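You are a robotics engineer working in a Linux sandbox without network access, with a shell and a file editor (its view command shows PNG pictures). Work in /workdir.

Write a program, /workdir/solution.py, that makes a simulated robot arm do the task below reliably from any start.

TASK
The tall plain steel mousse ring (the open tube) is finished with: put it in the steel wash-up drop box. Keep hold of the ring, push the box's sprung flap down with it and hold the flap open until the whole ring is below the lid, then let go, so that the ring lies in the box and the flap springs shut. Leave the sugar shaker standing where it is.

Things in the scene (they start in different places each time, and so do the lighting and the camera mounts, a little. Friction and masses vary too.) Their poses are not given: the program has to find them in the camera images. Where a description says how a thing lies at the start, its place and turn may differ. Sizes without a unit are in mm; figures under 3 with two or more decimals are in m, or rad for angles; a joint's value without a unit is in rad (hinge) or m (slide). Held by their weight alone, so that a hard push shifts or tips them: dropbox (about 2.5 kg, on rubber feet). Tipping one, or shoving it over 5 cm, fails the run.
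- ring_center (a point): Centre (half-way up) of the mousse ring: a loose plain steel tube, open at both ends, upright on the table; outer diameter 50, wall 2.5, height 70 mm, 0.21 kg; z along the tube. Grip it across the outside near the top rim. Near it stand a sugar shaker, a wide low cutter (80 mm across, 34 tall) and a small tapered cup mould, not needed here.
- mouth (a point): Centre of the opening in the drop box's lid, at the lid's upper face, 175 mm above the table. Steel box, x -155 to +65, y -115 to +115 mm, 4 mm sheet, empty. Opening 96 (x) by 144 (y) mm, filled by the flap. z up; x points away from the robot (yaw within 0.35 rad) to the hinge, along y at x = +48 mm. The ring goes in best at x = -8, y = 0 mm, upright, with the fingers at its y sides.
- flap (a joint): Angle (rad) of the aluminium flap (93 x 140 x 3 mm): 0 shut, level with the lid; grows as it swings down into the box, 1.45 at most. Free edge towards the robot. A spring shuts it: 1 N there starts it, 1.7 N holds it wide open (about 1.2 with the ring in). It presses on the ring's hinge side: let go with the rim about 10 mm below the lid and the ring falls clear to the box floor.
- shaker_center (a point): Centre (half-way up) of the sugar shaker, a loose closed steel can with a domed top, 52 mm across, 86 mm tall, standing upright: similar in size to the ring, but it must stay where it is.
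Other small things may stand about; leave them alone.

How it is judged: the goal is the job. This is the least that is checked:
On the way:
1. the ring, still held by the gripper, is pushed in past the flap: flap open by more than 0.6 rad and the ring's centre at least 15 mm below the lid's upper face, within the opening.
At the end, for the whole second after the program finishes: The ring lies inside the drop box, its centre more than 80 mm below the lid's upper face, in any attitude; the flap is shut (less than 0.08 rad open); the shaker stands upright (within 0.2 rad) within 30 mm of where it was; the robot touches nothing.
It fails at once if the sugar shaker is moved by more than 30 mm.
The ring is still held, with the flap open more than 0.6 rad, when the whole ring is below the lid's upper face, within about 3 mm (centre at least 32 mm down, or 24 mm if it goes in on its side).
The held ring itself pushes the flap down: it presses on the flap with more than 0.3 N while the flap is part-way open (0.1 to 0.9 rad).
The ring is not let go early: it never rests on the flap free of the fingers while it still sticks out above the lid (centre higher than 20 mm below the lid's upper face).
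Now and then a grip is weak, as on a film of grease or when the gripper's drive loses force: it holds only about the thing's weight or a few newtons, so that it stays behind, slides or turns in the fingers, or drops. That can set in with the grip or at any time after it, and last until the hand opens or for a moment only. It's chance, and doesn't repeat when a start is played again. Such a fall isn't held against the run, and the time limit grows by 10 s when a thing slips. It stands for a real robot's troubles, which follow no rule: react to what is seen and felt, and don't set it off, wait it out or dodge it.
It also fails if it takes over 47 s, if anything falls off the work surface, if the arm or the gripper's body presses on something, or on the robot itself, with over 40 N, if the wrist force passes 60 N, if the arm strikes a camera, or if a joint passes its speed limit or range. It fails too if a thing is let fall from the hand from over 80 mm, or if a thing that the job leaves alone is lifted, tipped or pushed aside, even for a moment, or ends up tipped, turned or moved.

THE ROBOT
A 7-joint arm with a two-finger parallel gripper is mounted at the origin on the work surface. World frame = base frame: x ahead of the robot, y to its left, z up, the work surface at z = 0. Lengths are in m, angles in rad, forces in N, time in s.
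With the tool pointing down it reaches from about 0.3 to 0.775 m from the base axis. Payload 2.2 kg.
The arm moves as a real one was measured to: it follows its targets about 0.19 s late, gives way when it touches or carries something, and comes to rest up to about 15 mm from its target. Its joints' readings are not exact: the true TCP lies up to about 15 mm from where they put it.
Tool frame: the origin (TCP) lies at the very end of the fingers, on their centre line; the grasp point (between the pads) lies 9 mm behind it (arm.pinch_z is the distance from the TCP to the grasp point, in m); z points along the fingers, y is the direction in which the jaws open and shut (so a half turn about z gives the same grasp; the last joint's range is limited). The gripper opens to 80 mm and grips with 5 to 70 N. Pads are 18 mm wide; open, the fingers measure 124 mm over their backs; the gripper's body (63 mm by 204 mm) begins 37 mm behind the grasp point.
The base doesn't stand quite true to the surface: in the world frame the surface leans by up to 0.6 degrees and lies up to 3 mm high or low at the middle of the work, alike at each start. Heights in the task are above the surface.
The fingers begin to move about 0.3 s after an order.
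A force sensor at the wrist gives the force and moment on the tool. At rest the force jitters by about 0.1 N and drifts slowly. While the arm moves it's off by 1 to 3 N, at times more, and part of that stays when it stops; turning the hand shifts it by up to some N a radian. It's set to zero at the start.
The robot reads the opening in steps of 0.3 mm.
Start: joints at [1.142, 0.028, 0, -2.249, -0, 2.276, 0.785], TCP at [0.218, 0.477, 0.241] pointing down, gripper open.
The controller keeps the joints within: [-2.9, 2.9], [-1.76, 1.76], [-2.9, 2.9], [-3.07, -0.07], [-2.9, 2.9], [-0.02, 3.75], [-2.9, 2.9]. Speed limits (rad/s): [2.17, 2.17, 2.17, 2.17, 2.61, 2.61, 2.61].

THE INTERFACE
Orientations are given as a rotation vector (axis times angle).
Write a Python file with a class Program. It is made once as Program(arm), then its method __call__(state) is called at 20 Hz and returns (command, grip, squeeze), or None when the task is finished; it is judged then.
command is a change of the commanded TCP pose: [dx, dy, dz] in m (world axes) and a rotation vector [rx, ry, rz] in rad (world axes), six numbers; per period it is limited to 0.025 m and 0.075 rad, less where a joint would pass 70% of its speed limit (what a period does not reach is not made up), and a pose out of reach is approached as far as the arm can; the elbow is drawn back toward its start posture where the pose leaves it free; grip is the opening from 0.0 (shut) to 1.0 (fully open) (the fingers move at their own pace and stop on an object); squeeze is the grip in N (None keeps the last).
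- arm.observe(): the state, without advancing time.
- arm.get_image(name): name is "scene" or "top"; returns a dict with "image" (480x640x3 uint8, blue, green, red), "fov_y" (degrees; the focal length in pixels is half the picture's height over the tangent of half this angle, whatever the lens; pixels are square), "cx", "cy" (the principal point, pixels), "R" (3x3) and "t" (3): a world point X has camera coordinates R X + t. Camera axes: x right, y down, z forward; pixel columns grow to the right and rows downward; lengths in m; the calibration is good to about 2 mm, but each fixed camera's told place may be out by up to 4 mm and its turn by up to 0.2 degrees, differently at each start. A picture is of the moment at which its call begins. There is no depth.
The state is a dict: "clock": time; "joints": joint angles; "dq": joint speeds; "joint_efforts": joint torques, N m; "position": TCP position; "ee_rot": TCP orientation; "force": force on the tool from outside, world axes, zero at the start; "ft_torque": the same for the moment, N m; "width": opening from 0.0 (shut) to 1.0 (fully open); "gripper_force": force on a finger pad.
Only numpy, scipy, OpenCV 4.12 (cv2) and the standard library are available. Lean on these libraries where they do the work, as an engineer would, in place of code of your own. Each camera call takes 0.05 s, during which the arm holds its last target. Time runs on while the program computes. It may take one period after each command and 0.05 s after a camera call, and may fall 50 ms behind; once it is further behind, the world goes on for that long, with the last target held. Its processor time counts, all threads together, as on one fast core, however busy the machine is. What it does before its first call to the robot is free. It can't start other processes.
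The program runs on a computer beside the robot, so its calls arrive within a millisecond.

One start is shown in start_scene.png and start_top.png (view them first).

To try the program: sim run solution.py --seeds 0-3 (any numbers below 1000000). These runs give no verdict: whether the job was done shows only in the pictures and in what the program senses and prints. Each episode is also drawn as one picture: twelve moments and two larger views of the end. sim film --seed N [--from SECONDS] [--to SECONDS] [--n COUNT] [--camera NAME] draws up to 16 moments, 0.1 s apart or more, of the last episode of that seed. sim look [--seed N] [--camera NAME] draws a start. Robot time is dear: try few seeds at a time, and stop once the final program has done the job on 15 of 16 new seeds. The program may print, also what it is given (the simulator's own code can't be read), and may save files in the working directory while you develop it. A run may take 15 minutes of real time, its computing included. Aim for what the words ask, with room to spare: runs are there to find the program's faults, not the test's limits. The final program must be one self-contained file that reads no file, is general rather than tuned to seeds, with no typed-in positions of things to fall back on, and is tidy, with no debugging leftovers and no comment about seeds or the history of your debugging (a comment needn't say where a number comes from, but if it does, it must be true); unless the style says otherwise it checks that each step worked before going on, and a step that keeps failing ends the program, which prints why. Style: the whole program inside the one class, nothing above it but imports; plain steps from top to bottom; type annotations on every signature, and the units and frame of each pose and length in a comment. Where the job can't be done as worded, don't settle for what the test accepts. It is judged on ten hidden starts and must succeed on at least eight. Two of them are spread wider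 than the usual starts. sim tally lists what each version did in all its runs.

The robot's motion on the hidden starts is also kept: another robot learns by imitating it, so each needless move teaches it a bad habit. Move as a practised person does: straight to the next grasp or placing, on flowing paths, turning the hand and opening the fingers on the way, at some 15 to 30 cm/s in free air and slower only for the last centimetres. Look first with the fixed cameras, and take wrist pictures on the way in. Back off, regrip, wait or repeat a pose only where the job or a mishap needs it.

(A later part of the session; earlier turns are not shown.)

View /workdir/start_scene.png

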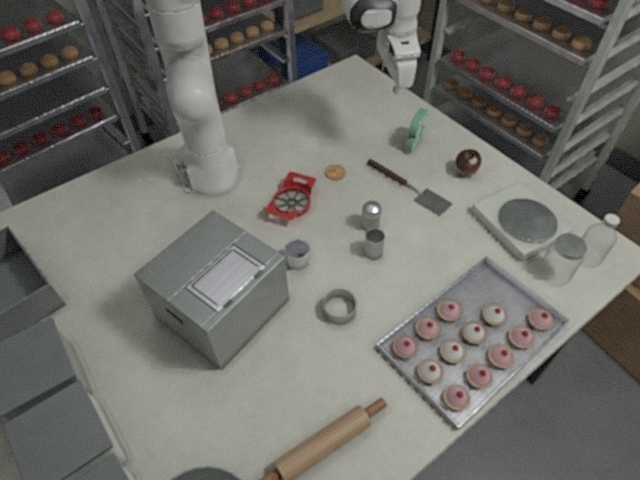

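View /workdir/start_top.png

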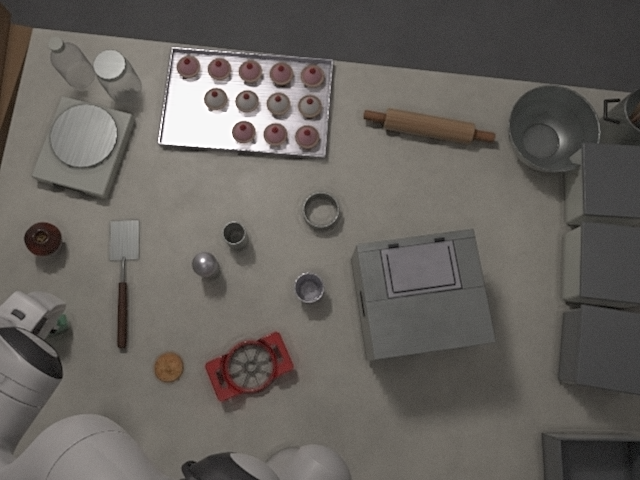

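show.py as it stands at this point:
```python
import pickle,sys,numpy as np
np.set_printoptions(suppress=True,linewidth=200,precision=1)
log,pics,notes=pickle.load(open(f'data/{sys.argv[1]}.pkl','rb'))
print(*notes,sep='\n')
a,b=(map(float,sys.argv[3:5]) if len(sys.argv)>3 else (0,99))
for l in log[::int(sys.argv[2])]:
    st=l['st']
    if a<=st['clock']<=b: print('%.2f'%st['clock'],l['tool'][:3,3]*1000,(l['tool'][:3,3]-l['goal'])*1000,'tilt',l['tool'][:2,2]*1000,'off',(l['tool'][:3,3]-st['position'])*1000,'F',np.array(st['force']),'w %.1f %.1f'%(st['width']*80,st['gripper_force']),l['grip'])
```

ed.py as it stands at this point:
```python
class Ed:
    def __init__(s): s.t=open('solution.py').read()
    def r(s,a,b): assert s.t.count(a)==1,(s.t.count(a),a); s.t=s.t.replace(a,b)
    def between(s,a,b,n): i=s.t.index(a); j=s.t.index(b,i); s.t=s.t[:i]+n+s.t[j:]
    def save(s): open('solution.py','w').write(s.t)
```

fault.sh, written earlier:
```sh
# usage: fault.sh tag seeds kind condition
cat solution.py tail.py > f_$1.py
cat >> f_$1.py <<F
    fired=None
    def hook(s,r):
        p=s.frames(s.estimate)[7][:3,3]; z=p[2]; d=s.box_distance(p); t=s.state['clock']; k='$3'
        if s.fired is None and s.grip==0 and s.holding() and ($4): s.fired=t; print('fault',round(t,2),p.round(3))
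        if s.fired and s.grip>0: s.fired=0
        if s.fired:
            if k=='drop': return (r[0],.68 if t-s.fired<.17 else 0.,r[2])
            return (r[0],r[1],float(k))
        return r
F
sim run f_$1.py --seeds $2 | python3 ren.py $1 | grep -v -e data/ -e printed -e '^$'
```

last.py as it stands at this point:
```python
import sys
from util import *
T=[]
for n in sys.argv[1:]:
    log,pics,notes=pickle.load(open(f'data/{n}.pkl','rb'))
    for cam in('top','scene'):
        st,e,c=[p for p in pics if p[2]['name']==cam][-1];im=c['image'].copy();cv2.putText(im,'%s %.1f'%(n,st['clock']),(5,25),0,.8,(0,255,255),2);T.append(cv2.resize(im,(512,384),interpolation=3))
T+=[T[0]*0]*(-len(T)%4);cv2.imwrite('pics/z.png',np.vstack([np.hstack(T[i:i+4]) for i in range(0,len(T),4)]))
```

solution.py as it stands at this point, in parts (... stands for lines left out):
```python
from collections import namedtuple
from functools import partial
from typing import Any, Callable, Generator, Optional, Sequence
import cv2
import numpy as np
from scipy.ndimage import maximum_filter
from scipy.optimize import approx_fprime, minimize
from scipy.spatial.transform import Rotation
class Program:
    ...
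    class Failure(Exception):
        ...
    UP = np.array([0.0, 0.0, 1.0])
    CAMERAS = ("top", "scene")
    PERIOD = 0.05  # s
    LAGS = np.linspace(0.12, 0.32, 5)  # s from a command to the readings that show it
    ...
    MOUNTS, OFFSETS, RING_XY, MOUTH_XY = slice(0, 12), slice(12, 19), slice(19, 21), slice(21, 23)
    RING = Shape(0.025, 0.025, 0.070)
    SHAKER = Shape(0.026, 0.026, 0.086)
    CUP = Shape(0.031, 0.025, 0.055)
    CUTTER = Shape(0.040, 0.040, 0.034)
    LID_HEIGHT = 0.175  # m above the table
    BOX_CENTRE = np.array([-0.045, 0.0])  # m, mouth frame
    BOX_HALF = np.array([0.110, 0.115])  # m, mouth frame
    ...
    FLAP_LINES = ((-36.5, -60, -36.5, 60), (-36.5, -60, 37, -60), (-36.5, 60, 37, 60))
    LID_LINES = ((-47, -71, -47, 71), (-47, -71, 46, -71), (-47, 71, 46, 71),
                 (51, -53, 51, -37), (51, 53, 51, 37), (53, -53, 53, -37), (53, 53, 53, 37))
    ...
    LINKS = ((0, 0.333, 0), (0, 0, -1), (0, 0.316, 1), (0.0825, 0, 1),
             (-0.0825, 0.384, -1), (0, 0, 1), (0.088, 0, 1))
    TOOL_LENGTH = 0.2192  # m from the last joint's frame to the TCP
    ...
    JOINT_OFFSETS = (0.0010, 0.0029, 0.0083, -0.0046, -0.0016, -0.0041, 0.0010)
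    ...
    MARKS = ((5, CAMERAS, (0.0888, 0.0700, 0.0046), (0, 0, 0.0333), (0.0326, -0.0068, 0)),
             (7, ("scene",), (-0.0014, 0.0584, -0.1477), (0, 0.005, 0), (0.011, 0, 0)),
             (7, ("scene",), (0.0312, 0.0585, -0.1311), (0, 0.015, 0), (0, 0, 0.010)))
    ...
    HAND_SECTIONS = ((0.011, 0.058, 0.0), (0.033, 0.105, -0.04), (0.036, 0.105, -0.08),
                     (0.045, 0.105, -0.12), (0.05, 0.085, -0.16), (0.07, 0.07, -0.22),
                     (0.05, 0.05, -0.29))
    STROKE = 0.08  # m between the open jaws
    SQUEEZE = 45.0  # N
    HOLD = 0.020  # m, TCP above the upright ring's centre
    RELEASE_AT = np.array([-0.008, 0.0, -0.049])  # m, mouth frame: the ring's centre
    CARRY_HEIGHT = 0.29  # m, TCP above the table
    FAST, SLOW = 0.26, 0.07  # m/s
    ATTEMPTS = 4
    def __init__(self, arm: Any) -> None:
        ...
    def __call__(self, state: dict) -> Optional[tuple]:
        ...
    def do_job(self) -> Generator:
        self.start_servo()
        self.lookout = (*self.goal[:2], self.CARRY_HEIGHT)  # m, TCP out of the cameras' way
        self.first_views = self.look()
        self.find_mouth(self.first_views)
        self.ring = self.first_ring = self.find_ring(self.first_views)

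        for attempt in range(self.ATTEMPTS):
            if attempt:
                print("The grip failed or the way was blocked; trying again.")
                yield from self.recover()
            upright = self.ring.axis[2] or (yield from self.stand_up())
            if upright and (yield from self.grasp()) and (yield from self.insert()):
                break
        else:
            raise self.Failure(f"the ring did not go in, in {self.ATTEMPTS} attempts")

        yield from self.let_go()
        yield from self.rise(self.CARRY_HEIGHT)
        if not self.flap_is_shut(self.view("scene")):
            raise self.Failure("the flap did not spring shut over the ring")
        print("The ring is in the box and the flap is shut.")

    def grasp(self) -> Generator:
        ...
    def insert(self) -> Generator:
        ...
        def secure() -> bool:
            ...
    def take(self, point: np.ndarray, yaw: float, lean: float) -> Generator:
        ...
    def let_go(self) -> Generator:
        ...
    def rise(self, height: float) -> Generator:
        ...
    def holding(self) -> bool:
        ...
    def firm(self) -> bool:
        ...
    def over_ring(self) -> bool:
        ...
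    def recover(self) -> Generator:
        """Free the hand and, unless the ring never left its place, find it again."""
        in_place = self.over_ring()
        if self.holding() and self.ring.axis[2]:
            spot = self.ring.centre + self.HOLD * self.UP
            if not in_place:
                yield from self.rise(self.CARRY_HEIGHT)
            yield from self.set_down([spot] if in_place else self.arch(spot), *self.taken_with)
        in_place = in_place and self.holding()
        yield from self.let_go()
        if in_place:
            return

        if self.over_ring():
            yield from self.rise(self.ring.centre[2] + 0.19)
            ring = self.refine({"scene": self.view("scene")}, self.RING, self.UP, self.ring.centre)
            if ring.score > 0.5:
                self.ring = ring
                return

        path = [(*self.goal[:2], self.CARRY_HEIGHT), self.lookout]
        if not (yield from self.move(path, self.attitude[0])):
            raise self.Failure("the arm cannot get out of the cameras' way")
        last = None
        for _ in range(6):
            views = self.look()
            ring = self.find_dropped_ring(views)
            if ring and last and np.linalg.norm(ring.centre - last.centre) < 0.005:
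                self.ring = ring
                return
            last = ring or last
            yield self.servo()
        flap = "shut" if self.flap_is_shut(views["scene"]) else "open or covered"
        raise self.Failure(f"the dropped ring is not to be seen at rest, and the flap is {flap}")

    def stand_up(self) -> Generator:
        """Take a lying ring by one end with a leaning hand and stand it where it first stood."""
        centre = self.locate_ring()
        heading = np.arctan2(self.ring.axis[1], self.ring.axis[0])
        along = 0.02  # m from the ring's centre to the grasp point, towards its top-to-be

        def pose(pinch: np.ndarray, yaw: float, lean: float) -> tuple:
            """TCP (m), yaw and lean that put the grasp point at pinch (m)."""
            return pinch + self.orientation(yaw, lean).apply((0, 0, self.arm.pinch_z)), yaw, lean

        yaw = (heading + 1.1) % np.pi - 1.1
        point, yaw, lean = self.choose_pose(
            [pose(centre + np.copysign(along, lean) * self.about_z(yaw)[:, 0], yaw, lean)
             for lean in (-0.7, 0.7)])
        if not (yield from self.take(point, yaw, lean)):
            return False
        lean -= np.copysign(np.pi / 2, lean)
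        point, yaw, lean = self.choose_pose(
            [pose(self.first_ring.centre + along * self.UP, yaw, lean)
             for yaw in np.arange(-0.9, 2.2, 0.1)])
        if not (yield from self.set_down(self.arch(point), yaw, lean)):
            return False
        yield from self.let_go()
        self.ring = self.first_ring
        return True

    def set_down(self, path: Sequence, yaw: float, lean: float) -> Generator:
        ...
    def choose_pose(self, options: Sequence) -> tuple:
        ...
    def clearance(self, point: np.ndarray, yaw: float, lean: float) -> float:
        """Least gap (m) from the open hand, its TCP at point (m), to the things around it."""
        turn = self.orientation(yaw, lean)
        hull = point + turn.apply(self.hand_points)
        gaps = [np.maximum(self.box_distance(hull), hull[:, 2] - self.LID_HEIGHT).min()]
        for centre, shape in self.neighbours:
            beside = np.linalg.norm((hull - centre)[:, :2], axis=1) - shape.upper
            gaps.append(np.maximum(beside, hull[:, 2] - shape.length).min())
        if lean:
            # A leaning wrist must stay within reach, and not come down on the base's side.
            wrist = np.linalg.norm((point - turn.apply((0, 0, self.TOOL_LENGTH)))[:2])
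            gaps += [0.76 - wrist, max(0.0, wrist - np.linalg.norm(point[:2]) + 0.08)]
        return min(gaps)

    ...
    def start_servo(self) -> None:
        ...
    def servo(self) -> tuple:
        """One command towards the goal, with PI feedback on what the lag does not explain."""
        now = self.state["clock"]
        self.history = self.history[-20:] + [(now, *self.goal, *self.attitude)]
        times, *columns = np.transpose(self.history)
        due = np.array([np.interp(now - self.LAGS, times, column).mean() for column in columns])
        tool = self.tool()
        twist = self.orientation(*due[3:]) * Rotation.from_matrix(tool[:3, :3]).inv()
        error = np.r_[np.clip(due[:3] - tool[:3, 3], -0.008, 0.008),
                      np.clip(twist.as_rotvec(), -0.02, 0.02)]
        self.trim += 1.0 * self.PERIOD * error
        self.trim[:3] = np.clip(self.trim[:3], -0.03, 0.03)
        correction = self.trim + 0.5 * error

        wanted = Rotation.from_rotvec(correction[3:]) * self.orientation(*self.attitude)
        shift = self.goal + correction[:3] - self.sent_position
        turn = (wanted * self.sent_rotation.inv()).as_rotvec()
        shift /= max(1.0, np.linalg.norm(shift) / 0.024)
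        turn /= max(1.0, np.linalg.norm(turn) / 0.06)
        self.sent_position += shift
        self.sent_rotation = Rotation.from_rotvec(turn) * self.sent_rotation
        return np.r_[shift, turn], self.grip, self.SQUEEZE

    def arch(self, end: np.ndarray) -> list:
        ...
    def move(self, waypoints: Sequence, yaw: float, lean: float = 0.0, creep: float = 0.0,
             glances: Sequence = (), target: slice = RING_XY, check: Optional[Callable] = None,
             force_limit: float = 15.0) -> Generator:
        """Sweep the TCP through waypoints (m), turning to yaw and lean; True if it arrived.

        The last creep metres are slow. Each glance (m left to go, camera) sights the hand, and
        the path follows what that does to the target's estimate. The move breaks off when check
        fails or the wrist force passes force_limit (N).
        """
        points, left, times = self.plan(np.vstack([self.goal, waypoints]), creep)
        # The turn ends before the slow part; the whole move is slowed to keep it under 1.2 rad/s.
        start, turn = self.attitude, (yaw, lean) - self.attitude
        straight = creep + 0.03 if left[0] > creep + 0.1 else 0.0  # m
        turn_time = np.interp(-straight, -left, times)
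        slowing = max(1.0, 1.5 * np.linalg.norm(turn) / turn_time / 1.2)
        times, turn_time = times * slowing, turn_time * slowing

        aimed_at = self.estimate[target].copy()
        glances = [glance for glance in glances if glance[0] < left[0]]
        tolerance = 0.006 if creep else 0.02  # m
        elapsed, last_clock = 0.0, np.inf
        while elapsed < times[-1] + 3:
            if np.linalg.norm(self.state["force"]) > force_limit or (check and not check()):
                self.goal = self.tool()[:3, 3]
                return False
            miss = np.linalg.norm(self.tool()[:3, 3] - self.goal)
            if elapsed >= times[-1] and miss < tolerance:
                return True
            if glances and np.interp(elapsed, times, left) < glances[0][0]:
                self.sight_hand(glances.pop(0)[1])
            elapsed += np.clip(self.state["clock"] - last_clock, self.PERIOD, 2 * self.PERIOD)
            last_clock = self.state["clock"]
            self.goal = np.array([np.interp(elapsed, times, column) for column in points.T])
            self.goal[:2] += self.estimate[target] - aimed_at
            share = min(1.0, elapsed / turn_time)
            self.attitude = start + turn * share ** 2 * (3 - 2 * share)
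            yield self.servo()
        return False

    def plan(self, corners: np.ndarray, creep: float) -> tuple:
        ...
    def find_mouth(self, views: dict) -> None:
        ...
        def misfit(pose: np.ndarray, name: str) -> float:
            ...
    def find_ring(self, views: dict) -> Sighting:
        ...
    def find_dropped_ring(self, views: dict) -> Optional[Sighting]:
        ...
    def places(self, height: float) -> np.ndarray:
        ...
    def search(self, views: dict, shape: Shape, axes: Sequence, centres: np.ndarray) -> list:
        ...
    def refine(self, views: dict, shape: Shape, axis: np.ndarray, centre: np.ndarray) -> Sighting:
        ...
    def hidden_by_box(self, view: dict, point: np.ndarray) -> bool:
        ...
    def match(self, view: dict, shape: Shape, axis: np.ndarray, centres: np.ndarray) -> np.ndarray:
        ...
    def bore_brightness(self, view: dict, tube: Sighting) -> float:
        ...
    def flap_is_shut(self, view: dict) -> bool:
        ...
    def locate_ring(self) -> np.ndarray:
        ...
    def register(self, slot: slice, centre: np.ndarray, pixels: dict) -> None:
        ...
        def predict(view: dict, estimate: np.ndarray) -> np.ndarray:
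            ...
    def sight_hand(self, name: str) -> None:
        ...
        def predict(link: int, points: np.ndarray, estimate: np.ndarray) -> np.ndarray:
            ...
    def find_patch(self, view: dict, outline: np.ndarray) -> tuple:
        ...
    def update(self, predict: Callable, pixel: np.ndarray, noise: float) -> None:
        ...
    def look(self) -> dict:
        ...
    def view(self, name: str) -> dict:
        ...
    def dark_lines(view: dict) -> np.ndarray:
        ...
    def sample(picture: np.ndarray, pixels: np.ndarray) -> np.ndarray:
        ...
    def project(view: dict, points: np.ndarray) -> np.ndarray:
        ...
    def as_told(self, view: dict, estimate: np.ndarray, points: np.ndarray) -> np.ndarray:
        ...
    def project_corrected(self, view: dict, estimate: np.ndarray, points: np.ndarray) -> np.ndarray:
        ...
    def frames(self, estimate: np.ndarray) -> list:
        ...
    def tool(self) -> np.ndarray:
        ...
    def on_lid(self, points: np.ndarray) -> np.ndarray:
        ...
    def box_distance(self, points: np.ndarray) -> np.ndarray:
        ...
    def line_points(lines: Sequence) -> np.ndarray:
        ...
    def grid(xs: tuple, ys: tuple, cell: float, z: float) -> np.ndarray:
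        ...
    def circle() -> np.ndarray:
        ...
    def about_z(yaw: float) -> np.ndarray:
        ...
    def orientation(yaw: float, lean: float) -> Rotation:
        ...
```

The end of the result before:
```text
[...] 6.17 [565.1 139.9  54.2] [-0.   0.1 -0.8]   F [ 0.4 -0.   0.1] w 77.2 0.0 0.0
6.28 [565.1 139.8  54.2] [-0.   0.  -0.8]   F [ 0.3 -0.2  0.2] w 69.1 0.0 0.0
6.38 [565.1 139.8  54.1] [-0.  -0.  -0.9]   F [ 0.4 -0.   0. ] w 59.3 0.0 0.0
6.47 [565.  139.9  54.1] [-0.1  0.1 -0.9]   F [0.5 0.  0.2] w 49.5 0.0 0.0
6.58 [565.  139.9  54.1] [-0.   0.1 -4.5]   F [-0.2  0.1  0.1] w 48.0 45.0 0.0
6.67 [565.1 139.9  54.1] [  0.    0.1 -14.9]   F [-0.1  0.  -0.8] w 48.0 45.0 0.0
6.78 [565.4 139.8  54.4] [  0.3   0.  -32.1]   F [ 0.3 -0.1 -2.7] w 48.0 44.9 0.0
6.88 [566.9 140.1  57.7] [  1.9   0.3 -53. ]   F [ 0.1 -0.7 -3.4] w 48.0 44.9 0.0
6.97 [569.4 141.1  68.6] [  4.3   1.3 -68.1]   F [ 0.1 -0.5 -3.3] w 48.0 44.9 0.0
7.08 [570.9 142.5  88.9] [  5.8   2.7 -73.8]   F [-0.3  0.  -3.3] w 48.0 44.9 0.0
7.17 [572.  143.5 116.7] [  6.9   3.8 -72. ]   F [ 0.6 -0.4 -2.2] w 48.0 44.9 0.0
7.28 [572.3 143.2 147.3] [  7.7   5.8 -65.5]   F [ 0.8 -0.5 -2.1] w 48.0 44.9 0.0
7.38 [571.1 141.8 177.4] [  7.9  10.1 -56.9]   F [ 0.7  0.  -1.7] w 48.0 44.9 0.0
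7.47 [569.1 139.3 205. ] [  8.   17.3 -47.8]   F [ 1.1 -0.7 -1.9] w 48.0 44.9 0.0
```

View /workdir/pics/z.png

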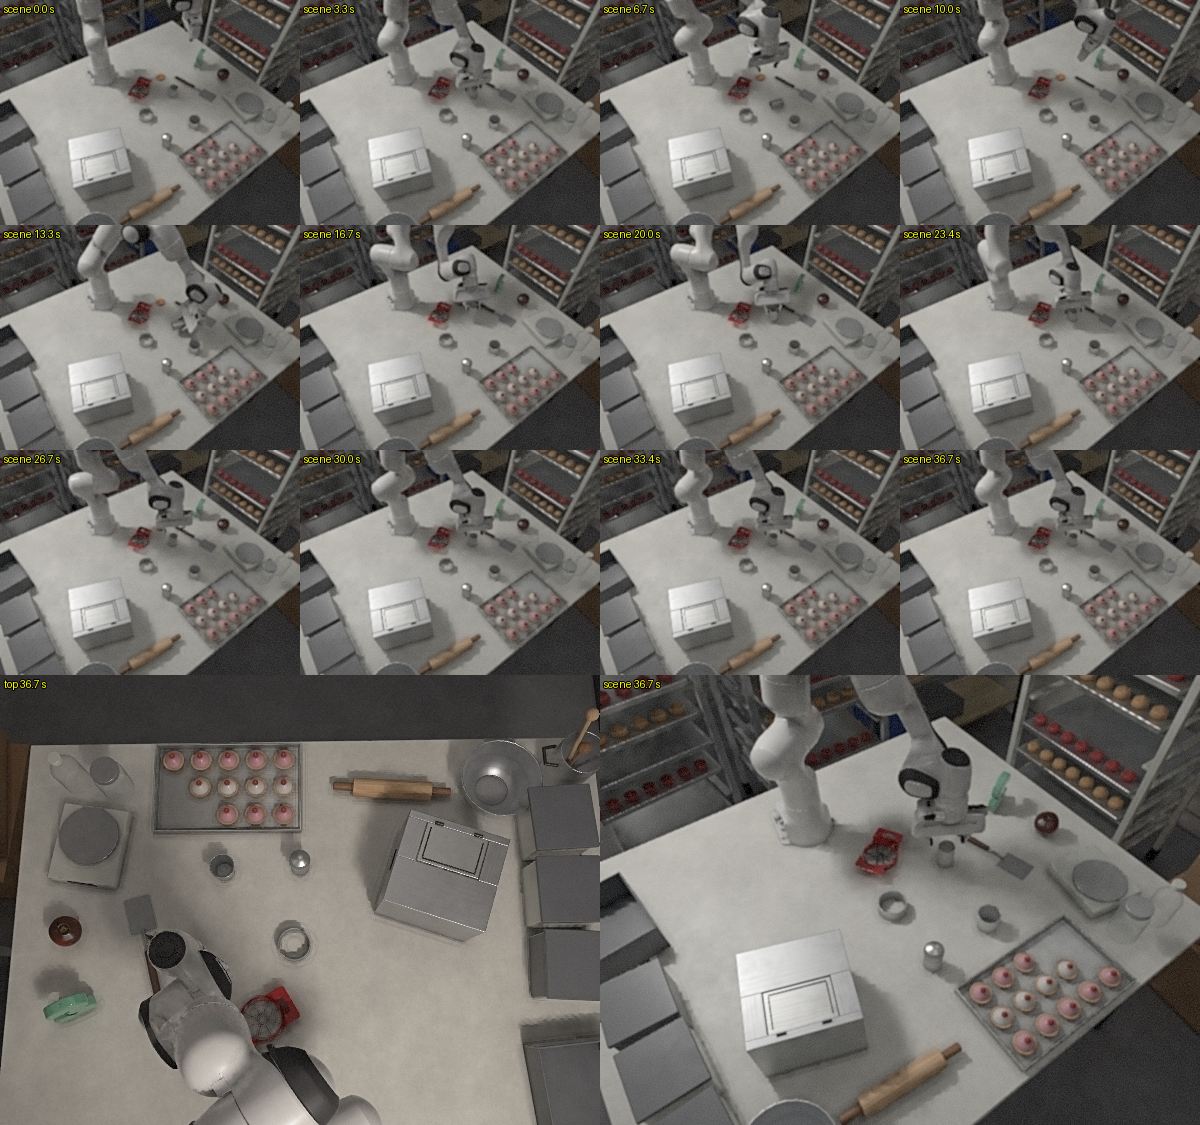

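```bash
cd /workdir; python3 - <<'E'
import pickle,numpy as np
np.set_printoptions(suppress=True,linewidth=200,precision=2)
for n in('B11','A9'):
    log=pickle.load(open(f'data/{n}.pkl','rb'))[0]
    for l in log[::6]:
        if 9<l['st']['clock']<17.5: print(n,'%.1f'%l['st']['clock'],l['st']['joints'],l['st']['dq'],np.r_[l['yaw'],l['lean']])
E
python3 show.py D6 2 8.6 11.5 | grep -v '^(' | sed 's/off \[[^]]*\]//;s/tilt \[[^]]*\]//'; python3 show.py D6 1 5 5.4 | tail -8
```

```text
B11 9.2 [ 0.86 -0.04  0.25 -2.2   0.03  2.17  2.16] [-0.    0.   -0.23 -0.08  0.06 -0.   -0.67] [-0.14  0.08]
B11 9.5 [ 0.86 -0.04  0.14 -2.24  0.1   2.17  1.83] [-0.12  0.05 -0.36 -0.13  0.26 -0.07 -1.41] [0.12 0.19]
B11 9.8 [ 0.8   0.01  0.05 -2.24  0.14  2.08  1.39] [-0.2   0.27 -0.22  0.17  0.   -0.43 -1.43] [0.44 0.32]
B11 10.1 [ 0.74  0.13  0.01 -2.14  0.11  1.93  1.  ] [-0.19  0.5  -0.1   0.46 -0.39 -0.5  -1.16] [0.76 0.46]
B11 10.5 [ 0.69  0.31 -0.02 -1.99 -0.09  1.8   0.62] [-0.1   0.44 -0.07  0.29 -0.64 -0.21 -0.9 ] [1.13 0.62]
B11 10.8 [ 0.68  0.45 -0.04 -1.92 -0.3   1.79  0.39] [-0.    0.37 -0.02  0.11 -0.44 -0.   -0.36] [1.3 0.7]
B11 11.2 [ 0.68  0.55 -0.06 -1.91 -0.38  1.86  0.35] [ 0.05  0.33 -0.06  0.01 -0.08  0.31 -0.  ] [1.31 0.7 ]
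B11 11.4 [ 0.7   0.64 -0.08 -1.89 -0.39  1.92  0.35] [ 0.05  0.19 -0.06  0.08 -0.    0.1  -0.  ] [1.31 0.7 ]
B11 11.8 [ 0.71  0.67 -0.09 -1.88 -0.39  1.94  0.35] [ 0.04  0.1  -0.04  0.01 -0.    0.11  0.02] [1.31 0.7 ]
B11 12.1 [ 0.72  0.71 -0.1  -1.87 -0.39  1.97  0.36] [ 0.04  0.09 -0.04  0.03 -0.    0.04  0.02] [1.31 0.7 ]
B11 12.3 [ 0.73  0.71 -0.12 -1.87 -0.38  1.97  0.36] [ 0.03  0.   -0.03  0.02  0.03  0.01  0.  ] [1.31 0.7 ]
B11 12.7 [ 0.74  0.71 -0.12 -1.86 -0.38  1.98  0.36] [ 0.03  0.   -0.03 -0.    0.03  0.    0.01] [1.31 0.7 ]
B11 12.9 [ 0.75  0.71 -0.13 -1.86 -0.36  1.98  0.36] [ 0.   -0.02 -0.04 -0.    0.13  0.04  0.  ] [1.24 0.64]
B11 13.2 [ 0.74  0.65 -0.15 -1.88 -0.29  1.99  0.37] [-0.08 -0.47 -0.03 -0.2   0.32  0.02  0.06] [1.09 0.51]
B11 13.6 [ 0.7   0.46 -0.15 -1.98 -0.18  2.01  0.4 ] [-0.18 -0.71 -0.01 -0.4   0.41  0.17  0.2 ] [0.88 0.33]
B11 13.8 [ 0.66  0.25 -0.16 -2.11 -0.06  2.1   0.51] [-0.09 -0.69 -0.01 -0.46  0.31  0.4   0.51] [0.63 0.11]
B11 14.2 [ 0.64  0.04 -0.16 -2.25 -0.01  2.24  0.72] [-0.01 -0.76  0.01 -0.53  0.    0.54  0.92] [ 0.36 -0.13]
B11 14.4 [ 0.61 -0.18 -0.1  -2.43 -0.07  2.42  1.07] [-0.25 -0.66  0.45 -0.66 -0.62  0.68  1.55] [ 0.09 -0.36]
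B11 14.8 [ 0.48 -0.33  0.11 -2.61 -0.32  2.6   1.6 ] [-0.59 -0.34  0.86 -0.48 -0.94  0.38  1.84] [-0.15 -0.57]
B11 15.1 [ 0.27 -0.39  0.4  -2.7  -0.61  2.65  2.15] [-0.8  -0.01  1.07 -0.15 -1.04  0.01  1.83] [-0.34 -0.73]
B11 15.3 [ 0.02 -0.34  0.73 -2.72 -0.95  2.63  2.69] [-0.93  0.36  1.17  0.01 -0.96 -0.23  1.61] [-0.47 -0.84]
B11 15.7 [-0.36 -0.32  1.14 -2.69 -0.99  2.65  2.87] [-1.43 -0.23  1.45  0.14  0.32  0.4   0.08] [-0.5  -0.87]
B11 15.9 [-0.71 -0.47  1.51 -2.69 -0.85  2.82  2.87] [-0.71 -0.56  0.81 -0.09  0.41  0.48  0.  ] [-0.5  -0.87]
B11 16.2 [-0.84 -0.6   1.66 -2.7  -0.75  2.91  2.87] [-0.24 -0.3   0.37  0.    0.29  0.17 -0.  ] [-0.5  -0.87]
B11 16.6 [-0.9  -0.67  1.76 -2.69 -0.67  2.95  2.87] [-0.19 -0.23  0.29  0.05  0.24  0.12 -0.  ] [-0.5  -0.87]
B11 16.9 [-0.95 -0.74  1.83 -2.68 -0.61  2.98  2.87] [-0.09 -0.17  0.15  0.04  0.14  0.04 -0.  ] [-0.5  -0.87]
B11 17.1 [-0.95 -0.77  1.85 -2.67 -0.58  2.98  2.87] [ 0.   -0.06  0.05  0.02  0.08 -0.   -0.  ] [-0.5  -0.87]
B11 17.4 [-0.95 -0.78  1.87 -2.66 -0.56  2.98  2.87] [-0.01 -0.05  0.04  0.01  0.07  0.   -0.01] [-0.5  -0.87]
A9 9.3 [ 0.82 -0.05  0.32 -2.2   0.03  2.16  2.22] [ 0.05 -0.   -0.05  0.    0.    0.   -0.  ] [-0.25  0.02]
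A9 9.6 [ 0.83 -0.05  0.26 -2.21  0.04  2.16  2.09] [-0.   -0.   -0.31 -0.13  0.19 -0.   -0.93] [-0.06  0.1 ]
A9 9.9 [ 0.82 -0.03  0.16 -2.25  0.11  2.15  1.72] [-0.11  0.13 -0.33 -0.03  0.18 -0.18 -1.41] [0.22 0.21]
A9 10.2 [ 0.77  0.03  0.08 -2.22  0.13  2.06  1.29] [-0.17  0.32 -0.18  0.27 -0.   -0.47 -1.38] [0.54 0.34]
A9 10.5 [ 0.72  0.15  0.04 -2.11  0.06  1.91  0.92] [-0.14  0.48 -0.09  0.42 -0.47 -0.43 -1.09] [0.87 0.47]
A9 10.9 [ 0.68  0.32  0.01 -1.98 -0.15  1.81  0.56] [-0.05  0.36 -0.09  0.22 -0.67 -0.13 -0.87] [1.24 0.62]
A9 11.2 [ 0.68  0.44 -0.02 -1.94 -0.36  1.81  0.34] [ 0.01  0.33 -0.05  0.02 -0.53  0.18 -0.38] [1.42 0.69]
A9 11.5 [ 0.69  0.53 -0.04 -1.94 -0.46  1.89  0.29] [ 0.08  0.3  -0.09  0.   -0.13  0.3  -0.  ] [1.44 0.7 ]
A9 11.8 [ 0.71  0.61 -0.07 -1.93 -0.47  1.96  0.29] [ 0.07  0.21 -0.09  0.06 -0.    0.13  0.  ] [1.44 0.7 ]
A9 12.1 [ 0.73  0.65 -0.09 -1.92 -0.47  1.99  0.3 ] [ 0.06  0.09 -0.06  0.02 -0.    0.09  0.04] [1.44 0.7 ]
A9 12.4 [ 0.75  0.68 -0.1  -1.91 -0.47  2.02  0.31] [ 0.05  0.12 -0.05  0.03 -0.    0.07  0.03] [1.44 0.7 ]
A9 12.7 [ 0.76  0.7  -0.12 -1.9  -0.46  2.03  0.31] [ 0.04 -0.   -0.05  0.02  0.04  0.    0.  ] [1.44 0.7 ]
A9 13.0 [ 0.77  0.7  -0.13 -1.9  -0.45  2.03  0.31] [ 0.04 -0.   -0.04 -0.    0.03  0.01 -0.  ] [1.44 0.7 ]
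A9 13.3 [ 0.78  0.7  -0.14 -1.9  -0.44  2.03  0.31] [ 0.02 -0.   -0.04 -0.    0.09  0.02  0.  ] [1.39 0.67]
A9 13.6 [ 0.78  0.67 -0.16 -1.9  -0.37  2.03  0.31] [-0.03 -0.25 -0.06 -0.04  0.31  0.    0.  ] [1.26 0.57]
A9 13.9 [ 0.75  0.54 -0.16 -1.95 -0.26  2.03  0.32] [-0.17 -0.57 -0.02 -0.25  0.41  0.    0.12] [1.06 0.43]
A9 14.2 [ 0.7   0.37 -0.17 -2.03 -0.13  2.03  0.4 ] [-0.12 -0.58 -0.01 -0.27  0.42  0.04  0.39] [0.81 0.26]
A9 14.5 [ 0.67  0.19 -0.17 -2.14 -0.03  2.12  0.56] [-0.08 -0.62 -0.02 -0.42  0.23  0.4   0.67] [0.53 0.06]
A9 14.8 [ 0.65 -0.01 -0.17 -2.27 -0.01  2.25  0.81] [-0.08 -0.68  0.   -0.5  -0.    0.51  0.96] [ 0.23 -0.15]
A9 15.1 [ 0.58 -0.2  -0.13 -2.44 -0.11  2.43  1.16] [-0.4  -0.52  0.32 -0.58 -0.68  0.62  1.4 ] [-0.06 -0.35]
A9 15.4 [ 0.41 -0.32  0.01 -2.6  -0.36  2.59  1.62] [-0.75 -0.3   0.6  -0.44 -0.98  0.39  1.62] [-0.32 -0.54]
A9 15.7 [ 0.16 -0.37  0.24 -2.69 -0.69  2.65  2.14] [-0.84 -0.01  0.85 -0.17 -1.15  0.02  1.81] [-0.54 -0.69]
A9 16.0 [-0.07 -0.32  0.48 -2.72 -1.03  2.62  2.68] [-0.66  0.36  0.83 -0.   -0.89 -0.31  1.56] [-0.71 -0.81]
A9 16.3 [-0.41 -0.29  0.86 -2.69 -1.08  2.62  2.87] [-1.42 -0.13  1.46  0.13  0.21  0.26  0.16] [-0.79 -0.87]
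A9 16.6 [-0.84 -0.4   1.3  -2.68 -0.94  2.77  2.87] [-1.22 -0.61  1.3  -0.05  0.55  0.66  0.  ] [-0.8  -0.87]
A9 16.9 [-1.07 -0.58  1.57 -2.71 -0.8   2.92  2.87] [-0.43 -0.47  0.52 -0.04  0.33  0.31 -0.  ] [-0.8  -0.87]
A9 17.2 [-1.16 -0.68  1.68 -2.71 -0.71  2.98  2.87] [-0.17 -0.23  0.29  0.02  0.26  0.11 -0.  ] [-0.8  -0.87]
8.68 [513.3 -98.3 288.9] [12.6 47.5 20.1]   F [ 0.8 -0.6 -1.6] w 48.0 44.9 0.0
8.78 [ 506.3 -123.5  284.9] [ 8.4 34.4 29.8]   F [ 0.7 -1.6 -0.6] w 48.0 44.9 0.0
8.88 [ 499.4 -145.   277.2] [ 2.6 18.2 34.3]   F [-0.1 -2.1 -1.2] w 48.0 44.9 0.0
8.97 [ 494.2 -159.3  265.3] [-2.3  5.6 29.9]   F [-0.1 -1.9 -1.8] w 48.0 44.9 0.0
9.07 [ 491.6 -165.6  251.3] [-4.7 -0.1 22.8]   F [ 0.2 -1.9 -2.4] w 48.0 44.9 0.0
9.18 [ 491.6 -166.7  239. ] [-4.6 -1.1 17.6]   F [-0.  -1.5 -2.7] w 48.0 44.9 0.0
9.28 [ 493.5 -165.4  230.1] [-2.7  0.2 15.7]   F [-0.2 -0.9 -0.6] w 48.0 45.0 0.0
9.38 [ 495.8 -165.   225.4] [-0.5  0.6 18. ]   F [ 0.5 -0.8  0.7] w 48.0 45.0 0.0
9.47 [ 496.3 -165.5  222.1] [-0.   0.1 21.6]   F [-0.2 -0.1  1.2] w 48.0 44.9 0.0
9.57 [ 495.9 -166.2  217.4] [-0.3 -0.6 23.9]   F [-0.2 -0.5  1.8] w 48.0 45.0 0.0
9.68 [ 494.7 -166.8  210.1] [-1.5 -1.2 23.7]   F [-0.9 -0.6  1.5] w 48.0 45.0 0.0
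9.78 [ 493.2 -166.6  200.9] [-3.  -1.  21.5]   F [-1.  -0.5  0.8] w 48.0 44.9 0.0
9.88 [ 492.4 -166.   191.3] [-3.8 -0.4 18.9]   F [-1.4 -0.  -0.3] w 48.0 44.9 0.0
9.97 [ 492.5 -165.5  182.4] [-3.7  0.1 17. ]   F [-1.5 -0.3 -0.9] w 48.0 44.9 0.0
10.07 [ 493.1 -165.3  174.7] [-3.2  0.3 16.3]   F [-1.4 -0.1 -0.2] w 48.0 44.9 0.0
10.18 [ 493.5 -165.4  167.9] [-2.8  0.2 16.4]   F [-1.  -0.7 -0.6] w 48.0 44.9 0.0
10.28 [ 493.7 -165.6  161.3] [-2.6  0.  14.3]   F [-1.  -0.6 -0.7] w 48.0 44.9 0.0
10.38 [ 493.6 -165.7  154.5] [-2.6 -0.1  8.5]   F [-1.5 -0.6 -1.2] w 48.0 44.9 0.0
10.47 [ 493.5 -165.7  148.4] [-2.7 -0.   2.4]   F [-1.1 -0.3 -1.4] w 48.0 44.9 0.85
10.57 [ 493.5 -165.5  144.6] [-2.8  0.1 -1.4]   F [-1.2 -0.9 -1.9] w 48.0 44.9 0.85
10.68 [ 493.3 -165.3  143. ] [-3.   0.3 -3. ]   F [-1.5 -0.8 -2. ] w 48.0 44.9 0.85
10.78 [ 493.9 -165.5  143.1] [-2.4  0.1 -2.9]   F [-0.1 -1.  -0.2] w 50.3 0.0 0.85
10.88 [ 496.2 -165.8  144.2] [-0.  -0.2 -1.8]   F [ 0.4 -1.1  0.2] w 58.8 0.0 0.85
10.97 [ 497.  -165.4  145. ] [ 0.7  0.2 -4.5]   F [-2.3 -0.2  1.4] w 66.4 1.1 0.85
11.07 [ 497.2 -165.1  145.2] [  1.    0.5 -14.8]   F [-1.9  0.3  1.2] w 67.9 1.1 0.85
11.18 [ 497.5 -165.1  146.2] [  1.3   0.5 -31.3]   F [-2.4 -0.   0.3] w 67.9 1.0 0.85
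11.28 [ 498.1 -165.8  150.7] [  1.8  -0.2 -51.1]   F [-2.5 -0.7 -0.1] w 67.9 0.9 0.85
11.38 [ 498.4 -166.1  162.8] [  2.2  -0.5 -64.9]   F [-1.7 -0.7 -1.2] w 67.9 0.6 0.85
11.47 [ 500.9 -166.4  185.3] [  4.6  -0.7 -67.6]   F [ 0. -1.  0.] w 67.9 0.0 0.85
5.03 [568.4 142.8  76. ] [ 5.2  3.  21. ] tilt [2.1 8.5] off [-6.3  5.5 -4.6] F [ 0.3  0.4 -0.8] w 48.8 5.0 0.0
5.08 [564.9 141.6  68.9] [ 1.6  1.8 13.9] tilt [-6.2  5.1] off [-6.3  5.5 -4.6] F [ 0.2 -0.7 -2.3] w 48.8 5.0 0.0
5.12 [562.1 140.4  61.7] [-1.1  0.7  6.7] tilt [-11.6   2. ] off [-6.4  5.5 -4.5] F [ 0.5 -1.1 -3.8] w 48.8 5.0 0.0
5.17 [560.6 139.7  55.5] [-2.6 -0.1  0.5] tilt [-13.9  -0.3] off [-6.4  5.5 -4.5] F [-0.2 -0.9 -3.3] w 48.8 5.0 0.85
5.22 [561.6 139.8  53. ] [-1.6  0.  -2. ] tilt [-8.3 -0.2] off [-6.4  5.5 -4.5] F [ 2.6 -0.1 -0.6] w 48.3 44.9 0.85
5.28 [562.5 140.2  53.2] [-0.7  0.5 -1.8] tilt [-4.4  1. ] off [-6.4  5.5 -4.5] F [ 0.6 -0.4 -2. ] w 48.3 44.9 0.85
5.33 [562.5 140.4  53. ] [-0.7  0.7 -2. ] tilt [-4.5  1.4] off [-6.4  5.5 -4.5] F [-0.6 -1.   1. ] w 48.3 44.9 0.85
5.38 [562.5 140.4  52.9] [-0.7  0.7 -2.1] tilt [-4.5  1.6] off [-6.4  5.5 -4.5] F [-0.1 -0.3 -0.5] w 48.3 44.9 0.85
```

```bash
cd /workdir; python3 - <<'E'
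from ed import *
e=Ed()
e.r('''        yaw = (heading + 1.1) % np.pi - 1.1
''','''        def least_yaw(place: np.ndarray) -> float:
            """Start of the half turn of yaws that keep the last joint mid-range at place (m)."""
            return np.arctan2(place[1], place[0]) - np.pi / 4

        yaw = least_yaw(centre) + (heading - least_yaw(centre)) % np.pi
''')
e.r('''            [pose(self.first_ring.centre + along * self.UP, yaw, lean)
             for yaw in np.arange(-0.9, 2.2, 0.1)])''','''            [pose(self.first_ring.centre + along * self.UP, yaw, lean)
             for yaw in least_yaw(self.first_ring.centre) + np.arange(0, np.pi, 0.1)])''')
e.r('np.linalg.norm(point[:2]) + 0.08)]','np.linalg.norm(point[:2]))]')
e.between('        error = np.r_[np.clip(due','\n        wanted =','''        error = np.r_[due[:3] - tool[:3, 3], twist.as_rotvec()]
        small = np.repeat((0.008, 0.02), 3)  # m and rad
        self.trim += self.PERIOD * np.clip(error, -3 * small, 3 * small)
        correction = self.trim + 0.5 * np.clip(error, -small, small)
''')
e.r('''            if np.linalg.norm(self.state["force"]) > force_limit or (check and not check()):
                self.goal = self.tool()[:3, 3]
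                return False
''','''            if np.linalg.norm(self.state["force"]) > force_limit:
                self.goal = self.tool()[:3, 3]
                return False
            if check and not check():
                self.goal = (self.goal + self.tool()[:3, 3]) / 2  # where the lagging arm can stop
                return False
''')
e.r('self.move(path, self.attitude[0])','self.move(path, self.lookout_yaw)')
e.r('''        self.first_views = self.look()
''','''        self.lookout_yaw = self.attitude[0]
        self.first_views = self.look()
''')
e.save()
E
F='grep -v -e data/ -e printed -e ^$ -e run$ -e drawn'
bash fault.sh B 11-11 drop 'z>.25' | $F;  bash fault.sh A 8-9 drop 'z>.07' | $F; bash fault.sh D 6-6 5 'z>.056' | $F; bash fault.sh C 0-0 drop 'd<.04' | $F; sim tally | tail -5; cp $(ls -t pics/film_*_11.png | head -1) pics/z.png
```

View /workdir/pics/z.png

```text
seed 11: ran (25.98 s, 0.93 s of it while the program computed)
  peaks (forces smoothed over 0.04 s; joint_speed as a share of its limit): {'wrist_N': 8.81, 'joint_speed': 0.65}
    fault 5.15 [0.372 0.248 0.255]
    The grip failed or the way was blocked; trying again.
    The ring is in the box and the flap is shut.
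seed 8: ran (23.87 s, 0.97 s of it while the program computed)
  peaks (forces smoothed over 0.04 s; joint_speed as a share of its limit): {'wrist_N': 6.15, 'joint_speed': 0.6}
    fault 4.28 [0.423 0.271 0.074]
    The grip failed or the way was blocked; trying again.
    The ring is in the box and the flap is shut.
seed 9: ran (28.91 s, 0.96 s of it while the program computed)
  peaks (forces smoothed over 0.04 s; joint_speed as a share of its limit): {'wrist_N': 4.02, 'joint_speed': 0.75}
    fault 4.57 [0.433 0.137 0.074]
    The grip failed or the way was blocked; trying again.
    The ring is in the box and the flap is shut.
seed 6: ran (13.41 s, 0.41 s of it while the program computed)
  peaks (forces smoothed over 0.04 s; joint_speed as a share of its limit): {'wrist_N': 9.87, 'joint_speed': 0.28}
    fault 4.66 [0.569 0.141 0.056]
    The grip failed or the way was blocked; trying again.
    The ring is in the box and the flap is shut.
seed 0: ran (32.52 s, 0.97 s of it while the program computed)
  peaks (forces smoothed over 0.04 s; joint_speed as a share of its limit): {'wrist_N': 4.67, 'joint_speed': 0.71}
    The grip failed or the way was blocked; trying again.
    fault 8.24 [ 0.528 -0.155  0.292]
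    The grip failed or the way was blocked; trying again.
    The ring is in the box and the flap is shut.
version 23, f_B.py: 1 runs, on seeds 11; peak wrist force 9 N, highest fall 208 mm, largest shift of a thing to be left alone 0 mm
version 24, f_A.py: 2 runs, on seeds 8-9; peak wrist force 6 N, highest fall 86 mm, largest shift of a thing to be left alone 0 mm
version 25, f_D.py: 1 runs, on seeds 6; peak wrist force 10 N, highest fall 41 mm, largest shift of a thing to be left alone 0 mm
version 26, f_C.py: 1 runs, on seeds 0; peak wrist force 5 N, highest fall 37 mm, largest shift of a thing to be left alone 0 mm
The program as it stands hasn't run.
```

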